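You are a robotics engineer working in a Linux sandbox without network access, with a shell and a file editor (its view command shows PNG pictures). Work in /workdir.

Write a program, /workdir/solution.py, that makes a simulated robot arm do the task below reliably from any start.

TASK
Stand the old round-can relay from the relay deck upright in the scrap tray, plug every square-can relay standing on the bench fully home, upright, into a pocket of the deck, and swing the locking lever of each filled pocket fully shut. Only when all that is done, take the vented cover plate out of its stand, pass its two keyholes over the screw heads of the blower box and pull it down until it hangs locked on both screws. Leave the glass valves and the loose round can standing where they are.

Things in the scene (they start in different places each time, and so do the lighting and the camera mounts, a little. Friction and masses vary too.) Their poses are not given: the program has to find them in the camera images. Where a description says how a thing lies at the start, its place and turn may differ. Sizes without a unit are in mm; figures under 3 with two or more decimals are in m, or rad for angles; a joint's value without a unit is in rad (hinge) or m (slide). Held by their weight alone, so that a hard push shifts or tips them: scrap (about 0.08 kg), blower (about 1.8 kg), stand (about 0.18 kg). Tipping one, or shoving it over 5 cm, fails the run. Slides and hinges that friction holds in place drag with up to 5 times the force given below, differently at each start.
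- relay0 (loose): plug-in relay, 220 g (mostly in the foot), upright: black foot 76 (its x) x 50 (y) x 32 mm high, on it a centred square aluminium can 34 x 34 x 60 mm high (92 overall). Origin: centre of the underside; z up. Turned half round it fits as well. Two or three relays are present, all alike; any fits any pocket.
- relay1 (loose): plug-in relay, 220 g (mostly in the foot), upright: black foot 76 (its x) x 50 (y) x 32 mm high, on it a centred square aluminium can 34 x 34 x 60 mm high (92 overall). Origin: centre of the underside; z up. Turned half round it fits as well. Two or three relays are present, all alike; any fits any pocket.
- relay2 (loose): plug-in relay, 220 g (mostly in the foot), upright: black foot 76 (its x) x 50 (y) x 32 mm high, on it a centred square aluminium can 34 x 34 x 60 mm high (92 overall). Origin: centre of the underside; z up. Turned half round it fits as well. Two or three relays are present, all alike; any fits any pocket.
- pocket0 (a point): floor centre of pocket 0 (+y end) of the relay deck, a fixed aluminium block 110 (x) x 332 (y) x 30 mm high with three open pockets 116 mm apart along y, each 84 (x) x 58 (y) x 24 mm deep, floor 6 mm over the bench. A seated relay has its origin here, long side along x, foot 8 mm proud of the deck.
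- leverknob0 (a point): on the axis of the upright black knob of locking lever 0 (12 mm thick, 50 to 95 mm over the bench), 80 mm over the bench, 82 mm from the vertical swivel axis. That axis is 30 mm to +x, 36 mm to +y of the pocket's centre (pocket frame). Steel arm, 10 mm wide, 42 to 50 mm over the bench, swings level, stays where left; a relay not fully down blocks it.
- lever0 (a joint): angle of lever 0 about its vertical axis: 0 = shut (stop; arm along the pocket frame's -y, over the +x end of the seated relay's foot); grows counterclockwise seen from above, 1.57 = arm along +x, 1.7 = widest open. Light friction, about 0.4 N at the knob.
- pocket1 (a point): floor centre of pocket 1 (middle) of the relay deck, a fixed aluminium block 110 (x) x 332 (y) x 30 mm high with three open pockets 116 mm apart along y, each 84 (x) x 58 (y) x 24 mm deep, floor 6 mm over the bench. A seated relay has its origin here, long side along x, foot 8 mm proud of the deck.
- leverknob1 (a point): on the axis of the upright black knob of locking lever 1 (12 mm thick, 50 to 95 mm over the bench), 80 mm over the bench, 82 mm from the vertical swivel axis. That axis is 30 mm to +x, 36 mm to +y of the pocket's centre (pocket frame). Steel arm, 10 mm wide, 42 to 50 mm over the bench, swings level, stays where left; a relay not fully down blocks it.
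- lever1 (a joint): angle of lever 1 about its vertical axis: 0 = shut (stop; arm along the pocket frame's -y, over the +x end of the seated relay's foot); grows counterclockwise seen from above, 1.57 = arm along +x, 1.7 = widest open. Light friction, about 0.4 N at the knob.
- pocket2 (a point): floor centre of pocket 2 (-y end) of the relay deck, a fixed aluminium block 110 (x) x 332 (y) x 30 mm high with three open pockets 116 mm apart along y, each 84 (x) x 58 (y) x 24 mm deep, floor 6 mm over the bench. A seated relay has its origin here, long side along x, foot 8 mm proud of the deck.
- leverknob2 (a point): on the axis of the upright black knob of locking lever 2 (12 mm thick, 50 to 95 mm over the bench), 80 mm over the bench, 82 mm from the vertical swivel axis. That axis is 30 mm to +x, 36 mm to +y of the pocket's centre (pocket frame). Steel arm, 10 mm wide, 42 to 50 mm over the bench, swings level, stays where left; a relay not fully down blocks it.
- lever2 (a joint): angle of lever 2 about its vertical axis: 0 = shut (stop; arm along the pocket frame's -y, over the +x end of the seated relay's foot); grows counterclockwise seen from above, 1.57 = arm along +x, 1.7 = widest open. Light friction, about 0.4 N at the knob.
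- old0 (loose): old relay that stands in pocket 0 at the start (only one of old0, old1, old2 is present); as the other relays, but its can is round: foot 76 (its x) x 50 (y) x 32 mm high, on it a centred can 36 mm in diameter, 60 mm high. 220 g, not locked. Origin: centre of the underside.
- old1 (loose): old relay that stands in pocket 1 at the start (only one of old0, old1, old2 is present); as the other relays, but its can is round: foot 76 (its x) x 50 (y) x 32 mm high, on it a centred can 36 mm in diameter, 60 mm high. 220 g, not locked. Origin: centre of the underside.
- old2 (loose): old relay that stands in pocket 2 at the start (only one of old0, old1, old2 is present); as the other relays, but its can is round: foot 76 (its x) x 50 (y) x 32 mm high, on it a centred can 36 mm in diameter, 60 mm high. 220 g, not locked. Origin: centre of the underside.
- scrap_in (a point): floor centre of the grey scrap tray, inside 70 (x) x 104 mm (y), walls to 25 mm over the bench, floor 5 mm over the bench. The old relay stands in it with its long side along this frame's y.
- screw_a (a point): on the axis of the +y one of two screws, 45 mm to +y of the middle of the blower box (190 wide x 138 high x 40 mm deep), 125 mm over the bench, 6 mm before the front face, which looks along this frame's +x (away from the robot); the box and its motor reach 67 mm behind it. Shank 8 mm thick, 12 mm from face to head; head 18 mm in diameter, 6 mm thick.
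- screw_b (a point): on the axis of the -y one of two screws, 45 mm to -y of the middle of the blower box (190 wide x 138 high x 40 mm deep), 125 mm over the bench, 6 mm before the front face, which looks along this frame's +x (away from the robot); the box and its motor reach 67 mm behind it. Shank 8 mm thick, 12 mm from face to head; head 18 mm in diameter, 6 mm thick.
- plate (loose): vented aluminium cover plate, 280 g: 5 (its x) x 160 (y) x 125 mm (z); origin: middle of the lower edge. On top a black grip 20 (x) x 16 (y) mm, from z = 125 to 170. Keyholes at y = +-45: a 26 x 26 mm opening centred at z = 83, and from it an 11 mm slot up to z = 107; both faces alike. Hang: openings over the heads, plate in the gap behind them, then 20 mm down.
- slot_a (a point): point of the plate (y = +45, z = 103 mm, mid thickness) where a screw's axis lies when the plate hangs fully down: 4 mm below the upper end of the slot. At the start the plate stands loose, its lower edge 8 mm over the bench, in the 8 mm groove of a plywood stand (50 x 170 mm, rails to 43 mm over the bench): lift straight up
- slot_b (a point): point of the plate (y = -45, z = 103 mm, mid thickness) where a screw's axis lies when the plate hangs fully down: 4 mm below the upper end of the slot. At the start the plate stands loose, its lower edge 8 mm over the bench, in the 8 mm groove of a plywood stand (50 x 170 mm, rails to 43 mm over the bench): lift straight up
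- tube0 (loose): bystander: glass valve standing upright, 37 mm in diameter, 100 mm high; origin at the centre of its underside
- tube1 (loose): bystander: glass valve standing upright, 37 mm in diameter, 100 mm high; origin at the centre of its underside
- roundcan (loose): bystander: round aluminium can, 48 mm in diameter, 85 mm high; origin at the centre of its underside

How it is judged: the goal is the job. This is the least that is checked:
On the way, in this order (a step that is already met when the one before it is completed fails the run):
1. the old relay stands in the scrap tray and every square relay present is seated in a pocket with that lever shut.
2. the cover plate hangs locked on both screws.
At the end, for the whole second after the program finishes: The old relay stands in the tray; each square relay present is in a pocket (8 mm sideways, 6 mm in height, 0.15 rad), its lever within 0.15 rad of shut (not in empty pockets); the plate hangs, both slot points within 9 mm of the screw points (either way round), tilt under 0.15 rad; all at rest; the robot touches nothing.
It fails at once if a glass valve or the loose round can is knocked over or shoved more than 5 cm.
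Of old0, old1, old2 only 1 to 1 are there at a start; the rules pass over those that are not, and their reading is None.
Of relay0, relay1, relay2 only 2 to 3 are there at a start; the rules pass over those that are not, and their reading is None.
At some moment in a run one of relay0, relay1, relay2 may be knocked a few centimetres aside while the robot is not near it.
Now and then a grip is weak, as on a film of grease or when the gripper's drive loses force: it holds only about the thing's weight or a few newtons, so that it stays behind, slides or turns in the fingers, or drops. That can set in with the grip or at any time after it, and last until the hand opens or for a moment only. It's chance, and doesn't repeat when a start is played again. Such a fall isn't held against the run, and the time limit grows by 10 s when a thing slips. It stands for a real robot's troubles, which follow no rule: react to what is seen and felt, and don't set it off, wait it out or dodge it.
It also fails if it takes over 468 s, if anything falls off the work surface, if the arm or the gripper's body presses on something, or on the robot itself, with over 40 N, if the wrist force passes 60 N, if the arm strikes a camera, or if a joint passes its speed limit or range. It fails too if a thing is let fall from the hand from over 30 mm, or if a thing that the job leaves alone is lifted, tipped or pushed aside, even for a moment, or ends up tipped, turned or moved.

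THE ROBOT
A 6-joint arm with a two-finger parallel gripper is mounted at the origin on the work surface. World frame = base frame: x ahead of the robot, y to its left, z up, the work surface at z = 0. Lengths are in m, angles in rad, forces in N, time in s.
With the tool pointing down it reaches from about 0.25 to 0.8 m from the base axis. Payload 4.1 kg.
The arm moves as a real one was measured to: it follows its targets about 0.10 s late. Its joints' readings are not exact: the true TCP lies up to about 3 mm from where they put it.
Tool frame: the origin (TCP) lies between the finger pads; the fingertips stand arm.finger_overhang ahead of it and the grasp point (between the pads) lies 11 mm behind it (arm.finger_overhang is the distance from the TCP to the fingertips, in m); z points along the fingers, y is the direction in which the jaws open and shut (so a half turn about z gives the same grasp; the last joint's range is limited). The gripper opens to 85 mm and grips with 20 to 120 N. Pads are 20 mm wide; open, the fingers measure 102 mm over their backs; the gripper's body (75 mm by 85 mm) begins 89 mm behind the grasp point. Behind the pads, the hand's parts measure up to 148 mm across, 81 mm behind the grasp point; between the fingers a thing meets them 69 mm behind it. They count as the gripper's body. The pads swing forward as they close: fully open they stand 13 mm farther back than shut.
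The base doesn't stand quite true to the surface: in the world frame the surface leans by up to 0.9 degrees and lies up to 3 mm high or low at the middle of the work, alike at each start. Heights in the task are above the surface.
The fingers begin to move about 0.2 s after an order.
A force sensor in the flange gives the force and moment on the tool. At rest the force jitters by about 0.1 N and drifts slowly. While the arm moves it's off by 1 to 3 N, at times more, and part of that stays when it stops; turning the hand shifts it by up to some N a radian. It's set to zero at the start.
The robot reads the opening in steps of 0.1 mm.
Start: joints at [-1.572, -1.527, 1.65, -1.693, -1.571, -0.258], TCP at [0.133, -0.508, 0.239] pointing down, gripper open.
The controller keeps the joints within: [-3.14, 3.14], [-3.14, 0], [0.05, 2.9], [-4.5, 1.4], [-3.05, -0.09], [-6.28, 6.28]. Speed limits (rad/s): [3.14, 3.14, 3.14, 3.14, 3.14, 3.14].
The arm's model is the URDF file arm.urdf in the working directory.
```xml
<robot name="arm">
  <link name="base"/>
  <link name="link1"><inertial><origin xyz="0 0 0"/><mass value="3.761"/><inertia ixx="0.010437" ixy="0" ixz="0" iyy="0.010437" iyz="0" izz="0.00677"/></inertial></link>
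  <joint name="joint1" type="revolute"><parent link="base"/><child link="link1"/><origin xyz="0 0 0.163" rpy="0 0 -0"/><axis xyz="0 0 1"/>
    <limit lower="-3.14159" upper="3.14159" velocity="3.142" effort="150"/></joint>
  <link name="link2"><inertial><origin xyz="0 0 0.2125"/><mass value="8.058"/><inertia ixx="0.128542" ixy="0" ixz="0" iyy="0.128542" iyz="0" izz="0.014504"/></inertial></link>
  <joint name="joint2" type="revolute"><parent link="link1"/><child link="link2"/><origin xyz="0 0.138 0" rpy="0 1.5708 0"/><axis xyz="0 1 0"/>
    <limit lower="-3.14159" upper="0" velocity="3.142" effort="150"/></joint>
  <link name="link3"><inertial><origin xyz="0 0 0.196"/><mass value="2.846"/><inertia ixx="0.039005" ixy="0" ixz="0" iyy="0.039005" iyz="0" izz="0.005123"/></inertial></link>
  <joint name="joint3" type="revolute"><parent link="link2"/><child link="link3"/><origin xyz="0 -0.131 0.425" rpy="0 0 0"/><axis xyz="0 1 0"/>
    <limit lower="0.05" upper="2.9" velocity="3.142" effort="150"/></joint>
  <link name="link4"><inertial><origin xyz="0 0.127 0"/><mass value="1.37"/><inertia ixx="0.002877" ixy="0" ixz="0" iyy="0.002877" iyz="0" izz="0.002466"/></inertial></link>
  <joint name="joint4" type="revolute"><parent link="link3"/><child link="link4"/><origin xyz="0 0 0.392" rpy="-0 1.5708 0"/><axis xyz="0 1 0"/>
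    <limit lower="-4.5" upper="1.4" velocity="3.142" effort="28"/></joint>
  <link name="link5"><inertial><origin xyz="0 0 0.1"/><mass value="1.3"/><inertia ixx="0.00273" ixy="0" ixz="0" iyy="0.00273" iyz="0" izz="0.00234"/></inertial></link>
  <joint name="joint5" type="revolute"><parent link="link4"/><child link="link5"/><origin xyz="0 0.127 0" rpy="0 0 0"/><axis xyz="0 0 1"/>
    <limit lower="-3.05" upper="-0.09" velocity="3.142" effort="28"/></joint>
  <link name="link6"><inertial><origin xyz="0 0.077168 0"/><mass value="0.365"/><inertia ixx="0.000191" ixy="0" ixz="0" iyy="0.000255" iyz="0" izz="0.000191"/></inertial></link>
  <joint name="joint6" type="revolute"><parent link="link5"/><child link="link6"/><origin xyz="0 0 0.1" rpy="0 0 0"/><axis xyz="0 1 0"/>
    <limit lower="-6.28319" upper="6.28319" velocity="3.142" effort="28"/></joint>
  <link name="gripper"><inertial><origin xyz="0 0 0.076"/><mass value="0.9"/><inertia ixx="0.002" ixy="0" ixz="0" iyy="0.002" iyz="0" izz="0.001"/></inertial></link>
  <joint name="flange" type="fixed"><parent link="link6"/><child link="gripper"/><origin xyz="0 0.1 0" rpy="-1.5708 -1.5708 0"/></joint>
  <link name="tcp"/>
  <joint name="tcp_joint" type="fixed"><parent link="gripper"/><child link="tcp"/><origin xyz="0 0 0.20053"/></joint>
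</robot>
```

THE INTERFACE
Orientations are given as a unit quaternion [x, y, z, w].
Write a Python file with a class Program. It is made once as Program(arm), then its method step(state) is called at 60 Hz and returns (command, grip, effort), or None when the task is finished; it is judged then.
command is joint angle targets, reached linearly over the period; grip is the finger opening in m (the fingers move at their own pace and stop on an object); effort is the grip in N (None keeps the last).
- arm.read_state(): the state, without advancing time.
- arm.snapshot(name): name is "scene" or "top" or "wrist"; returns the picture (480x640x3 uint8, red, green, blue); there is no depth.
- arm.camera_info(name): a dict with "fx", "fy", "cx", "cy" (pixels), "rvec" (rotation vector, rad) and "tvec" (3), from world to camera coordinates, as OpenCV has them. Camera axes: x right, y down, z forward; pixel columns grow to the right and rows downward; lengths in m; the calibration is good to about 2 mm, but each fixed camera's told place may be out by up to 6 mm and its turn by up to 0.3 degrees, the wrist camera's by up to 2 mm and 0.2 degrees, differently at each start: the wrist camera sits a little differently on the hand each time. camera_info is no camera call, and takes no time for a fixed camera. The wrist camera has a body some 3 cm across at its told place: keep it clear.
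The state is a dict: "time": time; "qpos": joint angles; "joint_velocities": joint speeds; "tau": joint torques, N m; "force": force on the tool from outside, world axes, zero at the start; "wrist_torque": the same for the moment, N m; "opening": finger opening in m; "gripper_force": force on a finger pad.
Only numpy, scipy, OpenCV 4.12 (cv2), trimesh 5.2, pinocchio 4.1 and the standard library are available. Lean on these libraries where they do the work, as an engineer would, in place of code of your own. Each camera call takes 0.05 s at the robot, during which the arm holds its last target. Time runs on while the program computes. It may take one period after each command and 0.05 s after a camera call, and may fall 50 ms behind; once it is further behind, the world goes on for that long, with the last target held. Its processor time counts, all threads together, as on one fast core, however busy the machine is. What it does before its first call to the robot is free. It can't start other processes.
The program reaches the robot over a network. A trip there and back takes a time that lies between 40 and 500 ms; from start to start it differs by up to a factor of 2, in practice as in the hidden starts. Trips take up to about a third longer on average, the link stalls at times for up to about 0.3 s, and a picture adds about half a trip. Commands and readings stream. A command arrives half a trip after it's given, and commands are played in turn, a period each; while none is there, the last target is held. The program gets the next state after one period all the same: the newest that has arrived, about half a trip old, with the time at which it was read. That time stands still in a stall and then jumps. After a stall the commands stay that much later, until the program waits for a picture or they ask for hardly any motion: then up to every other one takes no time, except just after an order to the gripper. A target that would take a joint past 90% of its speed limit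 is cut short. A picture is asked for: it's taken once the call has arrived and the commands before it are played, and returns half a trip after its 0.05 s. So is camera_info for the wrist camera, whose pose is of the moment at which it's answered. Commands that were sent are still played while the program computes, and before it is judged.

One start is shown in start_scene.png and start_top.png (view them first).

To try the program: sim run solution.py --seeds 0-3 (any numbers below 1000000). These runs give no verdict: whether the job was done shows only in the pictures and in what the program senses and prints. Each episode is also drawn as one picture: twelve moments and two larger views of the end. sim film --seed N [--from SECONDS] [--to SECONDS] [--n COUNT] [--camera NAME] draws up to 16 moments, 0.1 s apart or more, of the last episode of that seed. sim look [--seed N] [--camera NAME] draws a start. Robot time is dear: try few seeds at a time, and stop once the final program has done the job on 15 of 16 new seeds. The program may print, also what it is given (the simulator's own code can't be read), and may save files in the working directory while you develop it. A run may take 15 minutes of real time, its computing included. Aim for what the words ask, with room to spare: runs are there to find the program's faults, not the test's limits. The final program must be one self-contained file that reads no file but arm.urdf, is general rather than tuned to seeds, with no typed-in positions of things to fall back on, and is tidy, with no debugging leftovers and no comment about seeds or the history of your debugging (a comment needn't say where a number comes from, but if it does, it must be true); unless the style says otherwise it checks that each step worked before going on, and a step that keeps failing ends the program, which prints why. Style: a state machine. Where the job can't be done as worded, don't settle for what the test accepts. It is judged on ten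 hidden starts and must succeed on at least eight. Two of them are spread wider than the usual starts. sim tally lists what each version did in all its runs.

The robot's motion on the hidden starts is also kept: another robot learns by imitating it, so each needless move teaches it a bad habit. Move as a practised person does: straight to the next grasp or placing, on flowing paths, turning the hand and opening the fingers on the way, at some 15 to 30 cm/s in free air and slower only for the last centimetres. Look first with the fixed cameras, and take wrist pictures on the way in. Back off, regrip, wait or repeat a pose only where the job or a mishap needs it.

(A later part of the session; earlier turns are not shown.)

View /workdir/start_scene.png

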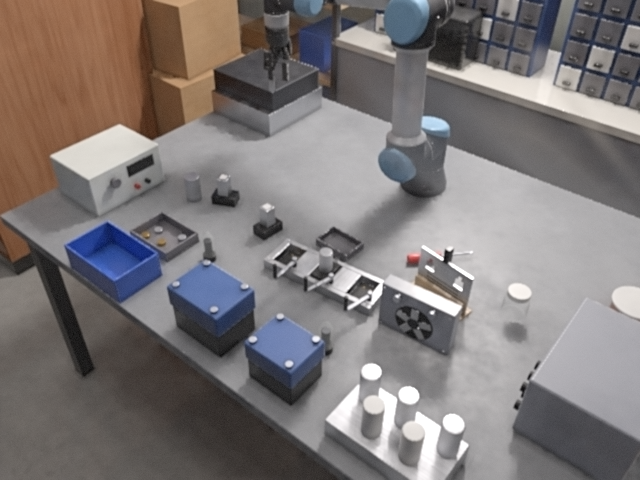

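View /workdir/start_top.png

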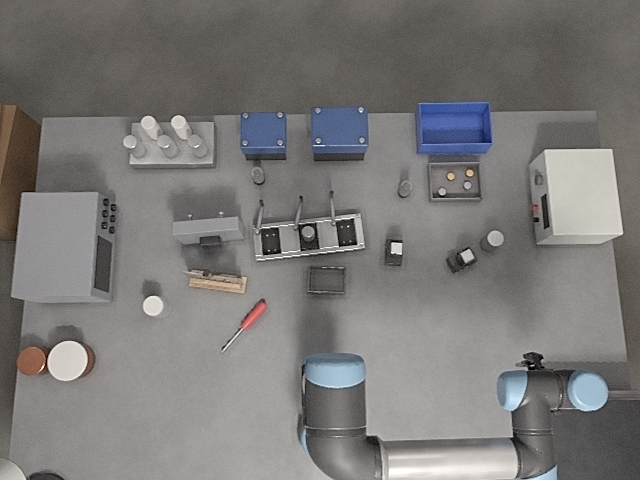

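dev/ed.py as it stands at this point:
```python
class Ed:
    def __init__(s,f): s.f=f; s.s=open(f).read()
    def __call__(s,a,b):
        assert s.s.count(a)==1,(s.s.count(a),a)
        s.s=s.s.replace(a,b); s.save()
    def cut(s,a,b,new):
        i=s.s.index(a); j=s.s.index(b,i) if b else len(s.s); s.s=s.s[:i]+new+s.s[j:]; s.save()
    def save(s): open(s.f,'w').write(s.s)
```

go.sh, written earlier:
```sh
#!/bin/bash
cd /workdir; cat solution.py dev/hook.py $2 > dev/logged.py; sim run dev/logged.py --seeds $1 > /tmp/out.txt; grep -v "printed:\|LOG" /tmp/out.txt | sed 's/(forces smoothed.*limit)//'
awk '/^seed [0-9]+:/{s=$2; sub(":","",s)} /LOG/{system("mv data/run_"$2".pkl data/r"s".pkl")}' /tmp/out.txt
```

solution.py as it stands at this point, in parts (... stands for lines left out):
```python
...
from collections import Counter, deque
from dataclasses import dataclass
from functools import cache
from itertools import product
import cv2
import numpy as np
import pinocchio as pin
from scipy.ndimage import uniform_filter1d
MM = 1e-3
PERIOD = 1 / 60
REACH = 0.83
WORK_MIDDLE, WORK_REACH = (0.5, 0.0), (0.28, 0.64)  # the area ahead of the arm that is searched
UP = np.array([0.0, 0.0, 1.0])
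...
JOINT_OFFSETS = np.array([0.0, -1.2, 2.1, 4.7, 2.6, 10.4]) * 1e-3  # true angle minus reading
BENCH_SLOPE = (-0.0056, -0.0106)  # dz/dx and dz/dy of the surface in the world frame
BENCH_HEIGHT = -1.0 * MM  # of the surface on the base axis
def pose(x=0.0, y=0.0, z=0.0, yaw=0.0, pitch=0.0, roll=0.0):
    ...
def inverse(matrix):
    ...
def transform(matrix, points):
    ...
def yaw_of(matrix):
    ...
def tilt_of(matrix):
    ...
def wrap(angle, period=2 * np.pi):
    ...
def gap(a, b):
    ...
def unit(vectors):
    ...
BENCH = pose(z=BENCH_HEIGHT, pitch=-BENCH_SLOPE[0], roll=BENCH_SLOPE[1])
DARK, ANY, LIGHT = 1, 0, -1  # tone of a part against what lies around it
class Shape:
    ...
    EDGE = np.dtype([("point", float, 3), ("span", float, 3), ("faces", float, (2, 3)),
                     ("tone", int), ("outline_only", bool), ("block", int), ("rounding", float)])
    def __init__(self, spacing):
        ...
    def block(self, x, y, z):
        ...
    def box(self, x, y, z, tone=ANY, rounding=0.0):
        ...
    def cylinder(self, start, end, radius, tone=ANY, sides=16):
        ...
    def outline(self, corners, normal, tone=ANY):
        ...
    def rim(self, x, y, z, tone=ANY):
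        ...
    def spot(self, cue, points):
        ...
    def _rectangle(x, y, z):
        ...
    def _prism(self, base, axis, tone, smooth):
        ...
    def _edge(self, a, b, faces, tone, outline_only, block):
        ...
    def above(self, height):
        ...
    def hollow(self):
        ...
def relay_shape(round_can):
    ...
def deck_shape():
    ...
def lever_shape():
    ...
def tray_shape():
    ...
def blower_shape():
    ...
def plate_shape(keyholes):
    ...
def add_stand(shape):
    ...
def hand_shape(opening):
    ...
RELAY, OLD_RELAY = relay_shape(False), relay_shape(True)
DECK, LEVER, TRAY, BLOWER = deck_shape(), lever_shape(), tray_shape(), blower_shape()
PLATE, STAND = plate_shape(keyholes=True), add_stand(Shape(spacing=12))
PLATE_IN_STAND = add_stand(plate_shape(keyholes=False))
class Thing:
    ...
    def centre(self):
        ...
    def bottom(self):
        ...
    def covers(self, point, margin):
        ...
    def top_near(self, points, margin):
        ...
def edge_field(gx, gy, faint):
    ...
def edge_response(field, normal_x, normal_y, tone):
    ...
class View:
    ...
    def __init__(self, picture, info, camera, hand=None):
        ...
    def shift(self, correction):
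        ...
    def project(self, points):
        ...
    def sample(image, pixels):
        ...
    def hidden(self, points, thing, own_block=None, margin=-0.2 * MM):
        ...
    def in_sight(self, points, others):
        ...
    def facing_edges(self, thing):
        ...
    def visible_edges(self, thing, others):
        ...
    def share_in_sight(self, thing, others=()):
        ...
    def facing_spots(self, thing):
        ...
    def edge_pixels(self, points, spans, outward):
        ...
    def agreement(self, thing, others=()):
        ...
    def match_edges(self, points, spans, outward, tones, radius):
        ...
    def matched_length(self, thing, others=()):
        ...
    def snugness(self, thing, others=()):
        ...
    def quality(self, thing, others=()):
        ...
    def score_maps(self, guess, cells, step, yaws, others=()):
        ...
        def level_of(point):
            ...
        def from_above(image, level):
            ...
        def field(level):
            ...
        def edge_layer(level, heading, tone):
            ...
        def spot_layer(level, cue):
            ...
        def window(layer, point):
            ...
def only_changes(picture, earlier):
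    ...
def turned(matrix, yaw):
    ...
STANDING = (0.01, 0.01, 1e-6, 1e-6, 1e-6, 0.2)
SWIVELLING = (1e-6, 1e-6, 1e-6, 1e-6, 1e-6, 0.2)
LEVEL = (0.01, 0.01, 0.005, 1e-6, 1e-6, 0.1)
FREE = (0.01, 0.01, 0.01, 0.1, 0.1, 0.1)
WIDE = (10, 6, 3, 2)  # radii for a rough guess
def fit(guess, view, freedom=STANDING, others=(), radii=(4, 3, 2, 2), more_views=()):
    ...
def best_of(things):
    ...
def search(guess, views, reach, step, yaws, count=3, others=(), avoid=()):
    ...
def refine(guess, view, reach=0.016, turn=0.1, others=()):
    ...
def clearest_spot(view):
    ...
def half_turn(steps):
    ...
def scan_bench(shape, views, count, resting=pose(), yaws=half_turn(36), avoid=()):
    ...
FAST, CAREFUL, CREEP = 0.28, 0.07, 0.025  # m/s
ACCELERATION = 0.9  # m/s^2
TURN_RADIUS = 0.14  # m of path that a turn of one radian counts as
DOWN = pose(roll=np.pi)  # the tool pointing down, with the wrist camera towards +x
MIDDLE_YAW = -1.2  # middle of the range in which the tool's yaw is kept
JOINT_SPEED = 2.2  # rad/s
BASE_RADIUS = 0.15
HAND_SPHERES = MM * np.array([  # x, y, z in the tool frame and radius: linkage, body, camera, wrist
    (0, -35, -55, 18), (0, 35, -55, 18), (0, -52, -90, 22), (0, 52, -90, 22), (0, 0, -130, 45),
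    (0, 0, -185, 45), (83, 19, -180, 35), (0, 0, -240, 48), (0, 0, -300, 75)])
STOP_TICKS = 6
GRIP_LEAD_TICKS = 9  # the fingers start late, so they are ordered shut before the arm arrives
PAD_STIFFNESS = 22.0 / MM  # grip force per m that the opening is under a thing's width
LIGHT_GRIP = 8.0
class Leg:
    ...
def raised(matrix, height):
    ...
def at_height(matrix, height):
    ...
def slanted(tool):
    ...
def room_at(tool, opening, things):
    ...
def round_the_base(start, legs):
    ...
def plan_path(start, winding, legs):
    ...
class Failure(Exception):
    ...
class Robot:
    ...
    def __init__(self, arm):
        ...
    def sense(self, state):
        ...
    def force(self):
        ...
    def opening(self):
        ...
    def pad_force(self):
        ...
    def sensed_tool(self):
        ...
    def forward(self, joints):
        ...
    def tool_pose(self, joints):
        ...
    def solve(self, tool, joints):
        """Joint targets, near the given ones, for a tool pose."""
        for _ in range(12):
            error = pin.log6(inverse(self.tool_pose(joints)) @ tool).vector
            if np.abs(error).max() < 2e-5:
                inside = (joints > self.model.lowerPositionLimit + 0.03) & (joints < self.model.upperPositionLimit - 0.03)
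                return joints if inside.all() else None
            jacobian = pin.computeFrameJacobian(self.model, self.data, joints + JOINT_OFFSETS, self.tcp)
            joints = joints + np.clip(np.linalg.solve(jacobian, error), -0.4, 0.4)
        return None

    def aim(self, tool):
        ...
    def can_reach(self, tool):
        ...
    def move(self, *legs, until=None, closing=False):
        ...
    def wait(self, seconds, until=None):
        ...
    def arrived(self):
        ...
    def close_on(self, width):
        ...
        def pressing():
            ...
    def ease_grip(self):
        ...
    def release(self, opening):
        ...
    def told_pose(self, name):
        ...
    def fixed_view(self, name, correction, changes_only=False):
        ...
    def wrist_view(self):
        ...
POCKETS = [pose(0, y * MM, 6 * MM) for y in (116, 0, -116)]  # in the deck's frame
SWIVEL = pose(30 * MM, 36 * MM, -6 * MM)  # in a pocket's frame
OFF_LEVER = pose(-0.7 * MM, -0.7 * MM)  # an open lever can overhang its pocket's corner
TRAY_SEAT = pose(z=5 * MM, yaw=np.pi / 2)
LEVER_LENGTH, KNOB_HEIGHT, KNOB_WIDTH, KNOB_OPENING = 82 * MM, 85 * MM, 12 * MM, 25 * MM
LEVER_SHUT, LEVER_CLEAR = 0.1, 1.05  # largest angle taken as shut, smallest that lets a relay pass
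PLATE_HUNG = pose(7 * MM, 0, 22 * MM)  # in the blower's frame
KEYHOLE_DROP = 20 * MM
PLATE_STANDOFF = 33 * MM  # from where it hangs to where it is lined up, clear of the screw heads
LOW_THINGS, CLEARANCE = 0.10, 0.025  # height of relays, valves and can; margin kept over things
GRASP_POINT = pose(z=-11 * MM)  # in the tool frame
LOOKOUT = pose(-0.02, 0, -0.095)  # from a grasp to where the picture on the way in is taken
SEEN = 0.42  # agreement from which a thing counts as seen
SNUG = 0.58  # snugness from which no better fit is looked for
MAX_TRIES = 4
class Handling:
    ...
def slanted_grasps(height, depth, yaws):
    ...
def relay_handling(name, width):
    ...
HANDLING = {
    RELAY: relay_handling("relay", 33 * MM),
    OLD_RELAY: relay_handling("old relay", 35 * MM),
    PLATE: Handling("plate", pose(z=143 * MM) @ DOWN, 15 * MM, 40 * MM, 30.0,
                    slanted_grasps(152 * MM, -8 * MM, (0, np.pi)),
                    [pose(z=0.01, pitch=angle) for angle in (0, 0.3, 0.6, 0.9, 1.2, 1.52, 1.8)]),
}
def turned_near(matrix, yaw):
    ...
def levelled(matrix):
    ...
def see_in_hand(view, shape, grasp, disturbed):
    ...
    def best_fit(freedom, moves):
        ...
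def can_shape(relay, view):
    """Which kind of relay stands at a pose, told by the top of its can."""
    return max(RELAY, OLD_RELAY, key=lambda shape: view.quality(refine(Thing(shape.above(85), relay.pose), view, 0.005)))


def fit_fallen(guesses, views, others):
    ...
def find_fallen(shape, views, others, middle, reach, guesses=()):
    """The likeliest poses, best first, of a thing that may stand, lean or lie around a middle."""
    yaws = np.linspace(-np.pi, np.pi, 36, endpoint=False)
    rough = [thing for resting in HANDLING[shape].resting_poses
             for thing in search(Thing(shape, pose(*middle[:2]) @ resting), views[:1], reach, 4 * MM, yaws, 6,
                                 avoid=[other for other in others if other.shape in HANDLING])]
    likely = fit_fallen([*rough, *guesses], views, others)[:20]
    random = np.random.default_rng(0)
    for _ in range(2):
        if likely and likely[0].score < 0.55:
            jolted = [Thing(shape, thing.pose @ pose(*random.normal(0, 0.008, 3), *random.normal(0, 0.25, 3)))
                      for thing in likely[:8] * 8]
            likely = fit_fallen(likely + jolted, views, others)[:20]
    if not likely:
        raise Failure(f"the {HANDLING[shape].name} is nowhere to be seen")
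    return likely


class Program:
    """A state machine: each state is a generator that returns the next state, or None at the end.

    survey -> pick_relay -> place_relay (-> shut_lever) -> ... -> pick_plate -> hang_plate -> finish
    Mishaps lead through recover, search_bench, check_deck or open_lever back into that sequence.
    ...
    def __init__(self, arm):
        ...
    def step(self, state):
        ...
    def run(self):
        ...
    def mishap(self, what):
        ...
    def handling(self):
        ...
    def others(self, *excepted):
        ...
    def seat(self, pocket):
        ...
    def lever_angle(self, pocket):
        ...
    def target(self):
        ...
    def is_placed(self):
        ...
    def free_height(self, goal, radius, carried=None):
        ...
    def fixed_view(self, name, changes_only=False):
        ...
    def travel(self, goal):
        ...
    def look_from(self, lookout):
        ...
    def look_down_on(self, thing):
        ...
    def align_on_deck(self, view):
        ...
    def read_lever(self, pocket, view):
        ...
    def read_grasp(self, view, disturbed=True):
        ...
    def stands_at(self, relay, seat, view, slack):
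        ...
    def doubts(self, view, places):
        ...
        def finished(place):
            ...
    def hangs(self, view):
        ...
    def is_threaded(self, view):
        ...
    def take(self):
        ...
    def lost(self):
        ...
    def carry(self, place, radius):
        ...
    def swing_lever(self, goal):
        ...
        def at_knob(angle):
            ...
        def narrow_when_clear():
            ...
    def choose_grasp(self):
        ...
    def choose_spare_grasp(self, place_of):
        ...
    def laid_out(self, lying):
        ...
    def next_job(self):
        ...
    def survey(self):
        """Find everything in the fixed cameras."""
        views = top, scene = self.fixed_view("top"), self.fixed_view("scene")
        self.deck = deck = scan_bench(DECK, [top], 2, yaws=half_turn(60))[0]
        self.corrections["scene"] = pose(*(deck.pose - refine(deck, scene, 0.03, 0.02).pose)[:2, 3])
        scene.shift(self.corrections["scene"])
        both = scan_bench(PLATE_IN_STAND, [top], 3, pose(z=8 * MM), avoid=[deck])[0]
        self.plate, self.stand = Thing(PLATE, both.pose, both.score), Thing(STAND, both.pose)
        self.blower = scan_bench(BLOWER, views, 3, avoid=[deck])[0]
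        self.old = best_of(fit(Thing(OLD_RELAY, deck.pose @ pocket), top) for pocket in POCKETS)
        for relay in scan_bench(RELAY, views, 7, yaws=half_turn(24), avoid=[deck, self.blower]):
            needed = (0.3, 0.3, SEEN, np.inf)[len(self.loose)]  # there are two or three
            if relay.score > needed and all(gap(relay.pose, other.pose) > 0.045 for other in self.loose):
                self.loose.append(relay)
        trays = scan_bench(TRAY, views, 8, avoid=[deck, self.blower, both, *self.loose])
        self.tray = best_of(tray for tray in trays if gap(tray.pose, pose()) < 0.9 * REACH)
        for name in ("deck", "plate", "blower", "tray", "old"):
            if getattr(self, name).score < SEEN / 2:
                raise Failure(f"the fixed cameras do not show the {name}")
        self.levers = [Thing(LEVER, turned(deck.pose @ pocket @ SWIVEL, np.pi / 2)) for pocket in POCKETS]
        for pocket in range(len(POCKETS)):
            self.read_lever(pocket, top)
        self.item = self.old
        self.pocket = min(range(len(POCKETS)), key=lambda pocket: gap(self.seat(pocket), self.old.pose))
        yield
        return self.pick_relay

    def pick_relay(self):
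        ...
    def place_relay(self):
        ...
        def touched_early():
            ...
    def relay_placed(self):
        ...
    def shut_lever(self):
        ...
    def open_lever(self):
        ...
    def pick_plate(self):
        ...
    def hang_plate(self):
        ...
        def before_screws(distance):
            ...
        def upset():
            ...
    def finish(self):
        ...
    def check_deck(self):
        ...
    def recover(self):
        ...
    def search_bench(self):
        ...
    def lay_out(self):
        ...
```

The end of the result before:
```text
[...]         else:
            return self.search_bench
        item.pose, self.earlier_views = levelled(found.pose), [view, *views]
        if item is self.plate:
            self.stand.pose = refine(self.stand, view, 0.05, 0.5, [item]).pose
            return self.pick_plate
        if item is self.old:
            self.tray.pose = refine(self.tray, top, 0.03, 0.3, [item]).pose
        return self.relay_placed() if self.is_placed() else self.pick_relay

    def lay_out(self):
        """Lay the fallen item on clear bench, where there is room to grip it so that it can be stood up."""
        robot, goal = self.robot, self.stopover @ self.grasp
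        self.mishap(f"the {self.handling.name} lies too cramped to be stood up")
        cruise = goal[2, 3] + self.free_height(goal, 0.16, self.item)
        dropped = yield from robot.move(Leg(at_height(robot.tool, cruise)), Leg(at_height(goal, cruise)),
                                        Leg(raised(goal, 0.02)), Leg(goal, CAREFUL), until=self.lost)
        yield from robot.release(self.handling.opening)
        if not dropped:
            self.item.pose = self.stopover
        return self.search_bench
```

```bash
cd /workdir && cat > /tmp/e.py <<'EOF'
import sys; sys.path.insert(0,'dev')
from ed import Ed
R=Ed('solution.py')
R("""                inside = (joints > self.model.lowerPositionLimit + 0.03) & (joints < self.model.upperPositionLimit - 0.03)
                return joints if inside.all() else None
""","""                margins = np.minimum(joints - self.model.lowerPositionLimit, self.model.upperPositionLimit - joints)
                return joints if margins.min() > 0.03 else None
""")
R("""    return max(RELAY, OLD_RELAY, key=lambda shape: view.quality(refine(Thing(shape.above(85), relay.pose), view, 0.005)))
""","""    def quality(shape):
        return view.quality(refine(Thing(shape.above(85), relay.pose), view, 0.005))

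    return max(RELAY, OLD_RELAY, key=quality)
""")
R("    Mishaps lead through recover, search_bench, check_deck or open_lever back into that sequence.","    Mishaps lead through recover, search_bench, lay_out, check_deck or open_lever back into that sequence.")
R("""        self.tray = best_of(tray for tray in trays if gap(tray.pose, pose()) < 0.9 * REACH)
""","""        self.tray = best_of([tray for tray in trays if gap(tray.pose, pose()) < 0.9 * REACH] or trays)
""")
EOF
python3 /tmp/e.py; awk 'length>120{print FILENAME":"NR}' solution.py
python3 - <<'EOF'
import ast,re
s=open('/workdir/solution.py').read()
t=ast.parse(s)
names=set()
for n in ast.walk(t):
    if isinstance(n,(ast.FunctionDef,ast.ClassDef)): names.add(n.name)
    if isinstance(n,ast.Name) and isinstance(n.ctx,ast.Store): names.add(n.id)
    if isinstance(n,ast.Attribute) and isinstance(n.ctx,ast.Store): names.add(n.attr)
    if isinstance(n,ast.alias): names.add(n.asname or n.name)
print([n for n in names if len(re.findall(r'\b'+n+r'\b',s))<2])
EOF
cat dev/go.sh; cat dev/hook.py; sim tally | tail -40
```

```text
['Program']
#!/bin/bash
cd /workdir; cat solution.py dev/hook.py $2 > dev/logged.py; sim run dev/logged.py --seeds $1 > /tmp/out.txt; grep -v "printed:\|LOG" /tmp/out.txt | sed 's/(forces smoothed.*limit)//'
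awk '/^seed [0-9]+:/{s=$2; sub(":","",s)} /LOG/{system("mv data/run_"$2".pkl data/r"s".pkl")}' /tmp/out.txt

# ======== dev logging
import pickle as _pk, time as _tm
_L={'v':[],'s':[],'e':[]}; _P=Program; _depth=[0]
def _f(t):
    n=[k for k,v in globals().items() if v is t.shape]; r=pin.rpy.matrixToRpy(t.pose[:3,:3])
    return f"{n[0] if n else '?'}({t.pose[0,3]*1e3:.1f} {t.pose[1,3]*1e3:.1f} {t.pose[2,3]*1e3:.1f} r{r[0]:.3f} p{r[1]:.3f} y{r[2]:.3f} s{t.score:.2f})"
def _e(m): _L['e'].append(m)
_rf=refine
def refine(g,*a,**k):
    r=_rf(g,*a,**k); _e(f"   refine {_f(r)} moved {gap(g.pose,r.pose)*1e3:.1f} snug {a[0].snugness(r,k.get('others',a[3] if len(a)>3 else ())):.2f}"); return r
_sh=see_in_hand; _ff=find_fallen
def see_in_hand(view,shape,grasp,d):
    r=_sh(view,shape,grasp,d); _e(f'   inhand {int(d)} '+_f(Thing(shape,grasp@inverse(view.hand[0].pose)@r.pose,r.score))); return r
def find_fallen(*a):
    r=_ff(*a); _depth[0]+=1
    if 1: _e('   fallen '+_f(r[0]))
    return r
class _Arm:
    def __init__(s,a): s.a=a
    def __getattr__(s,n): return getattr(s.a,n)
    def snapshot(s,n):
        s.last=s.a.snapshot(n); s.name=n; return s.last
_vi=View.__init__
def _init(s,picture,info,camera,hand=None):
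    _vi(s,picture,info,camera,hand); _L['v'].append((picture,info,camera,hand and hand.pose,_R[0].opening)); _e(f"  view {len(_L['v'])-1} t={_R[0].state['time']:.2f}"+(f" lag {np.linalg.norm((hand.pose-_R[0].tool)[:3,3])*1e3:.2f}" if hand else " fixed"))
View.__init__=_init; _R=[]
class Program(_P):
    def __init__(s,arm):
        super().__init__(arm); _R.append(s.robot); s._n=None; s._id=_tm.time_ns()//1000%10**9; print('LOG',s._id); s._k=dict(v=0,s=0,e=0)
    def read_lever(s,p,v):
        r=super().read_lever(p,v); _e(f"   lever {p} {s.lever_angle(p):.3f} {r}"); return r
    def mishap(s,w):
        _e('  MISHAP '+w); return super().mishap(w)
    def _dump(s):
        with open(f'data/run_{s._id}.pkl','ab') as f: _pk.dump({k:v[s._k[k]:] for k,v in _L.items()},f)
        s._k={k:len(v) for k,v in _L.items()}
    def step(s,st):
        try: r=super().step(st)
        except BaseException: s._dump(); raise
        g=s.machine.gi_yieldfrom; n=g and g.__name__
        if n!=s._n: s._n=n; _e(f"{st['time']:.2f} {n}")
        _L['s'].append(np.r_[st['time'],s.robot.tool[:3,3],s.robot.tool_pose(st['qpos'])[:3,3],st['force'],st['opening'],st['gripper_force'],s.robot.grip,st['wrist_torque']])
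        if r is None or len(_L['s'])%10==0: s._dump()
        if r and '_inject' in globals(): r=_inject(s,st,r)
        return r
versions 1-3: 8 runs
version 4, dev/probe3.py: 16 runs, on seeds 4-19; peak wrist force 0 N, highest fall 0 mm, largest shift of a thing to be left alone 0 mm
version 5, dev/logged.py: 1 runs, on seeds 0; peak wrist force 11 N, highest fall 0 mm, largest shift of a thing to be left alone 0 mm
version 6, dev/logged.py: 3 runs, on seeds 0-2; peak wrist force 61 N, highest fall 0 mm, largest shift of a thing to be left alone 0 mm
version 7, dev/logged.py: 2 runs, on seeds 1-2; peak wrist force 60 N, highest fall 10 mm, largest shift of a thing to be left alone 0 mm
version 8, dev/logged.py: 4 runs, on seeds 0-3; peak wrist force 21 N, highest fall 0 mm, largest shift of a thing to be left alone 0 mm
version 9, dev/logged.py: 4 runs, on seeds 4-7; peak wrist force 21 N, highest fall 1 mm, largest shift of a thing to be left alone 0 mm
version 10, dev/logged.py: 4 runs, on seeds 8-11; peak wrist force 42 N, highest fall 77 mm, largest shift of a thing to be left alone 0 mm
version 11, dev/logged.py: 4 runs, on seeds 8-11; peak wrist force 65 N, highest fall 90 mm, largest shift of a thing to be left alone 0 mm
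version 12, dev/logged.py: 4 runs, on seeds 12-15; peak wrist force 24 N, highest fall 76 mm, largest shift of a thing to be left alone 0 mm
version 13, dev/logged.py: 8 runs, on seeds 16-23; peak wrist force 17 N, highest fall 0 mm, largest shift of a thing to be left alone 0 mm
version 14, dev/logged.py: 3 runs, on seeds 24-26; peak wrist force 26 N, highest fall 10 mm, largest shift of a thing to be left alone 0 mm
version 15, dev/logged.py: 3 runs, on seeds 27-29; peak wrist force 19 N, highest fall 120 mm, largest shift of a thing to be left alone 75 mm
The program as it stands hasn't run.
```

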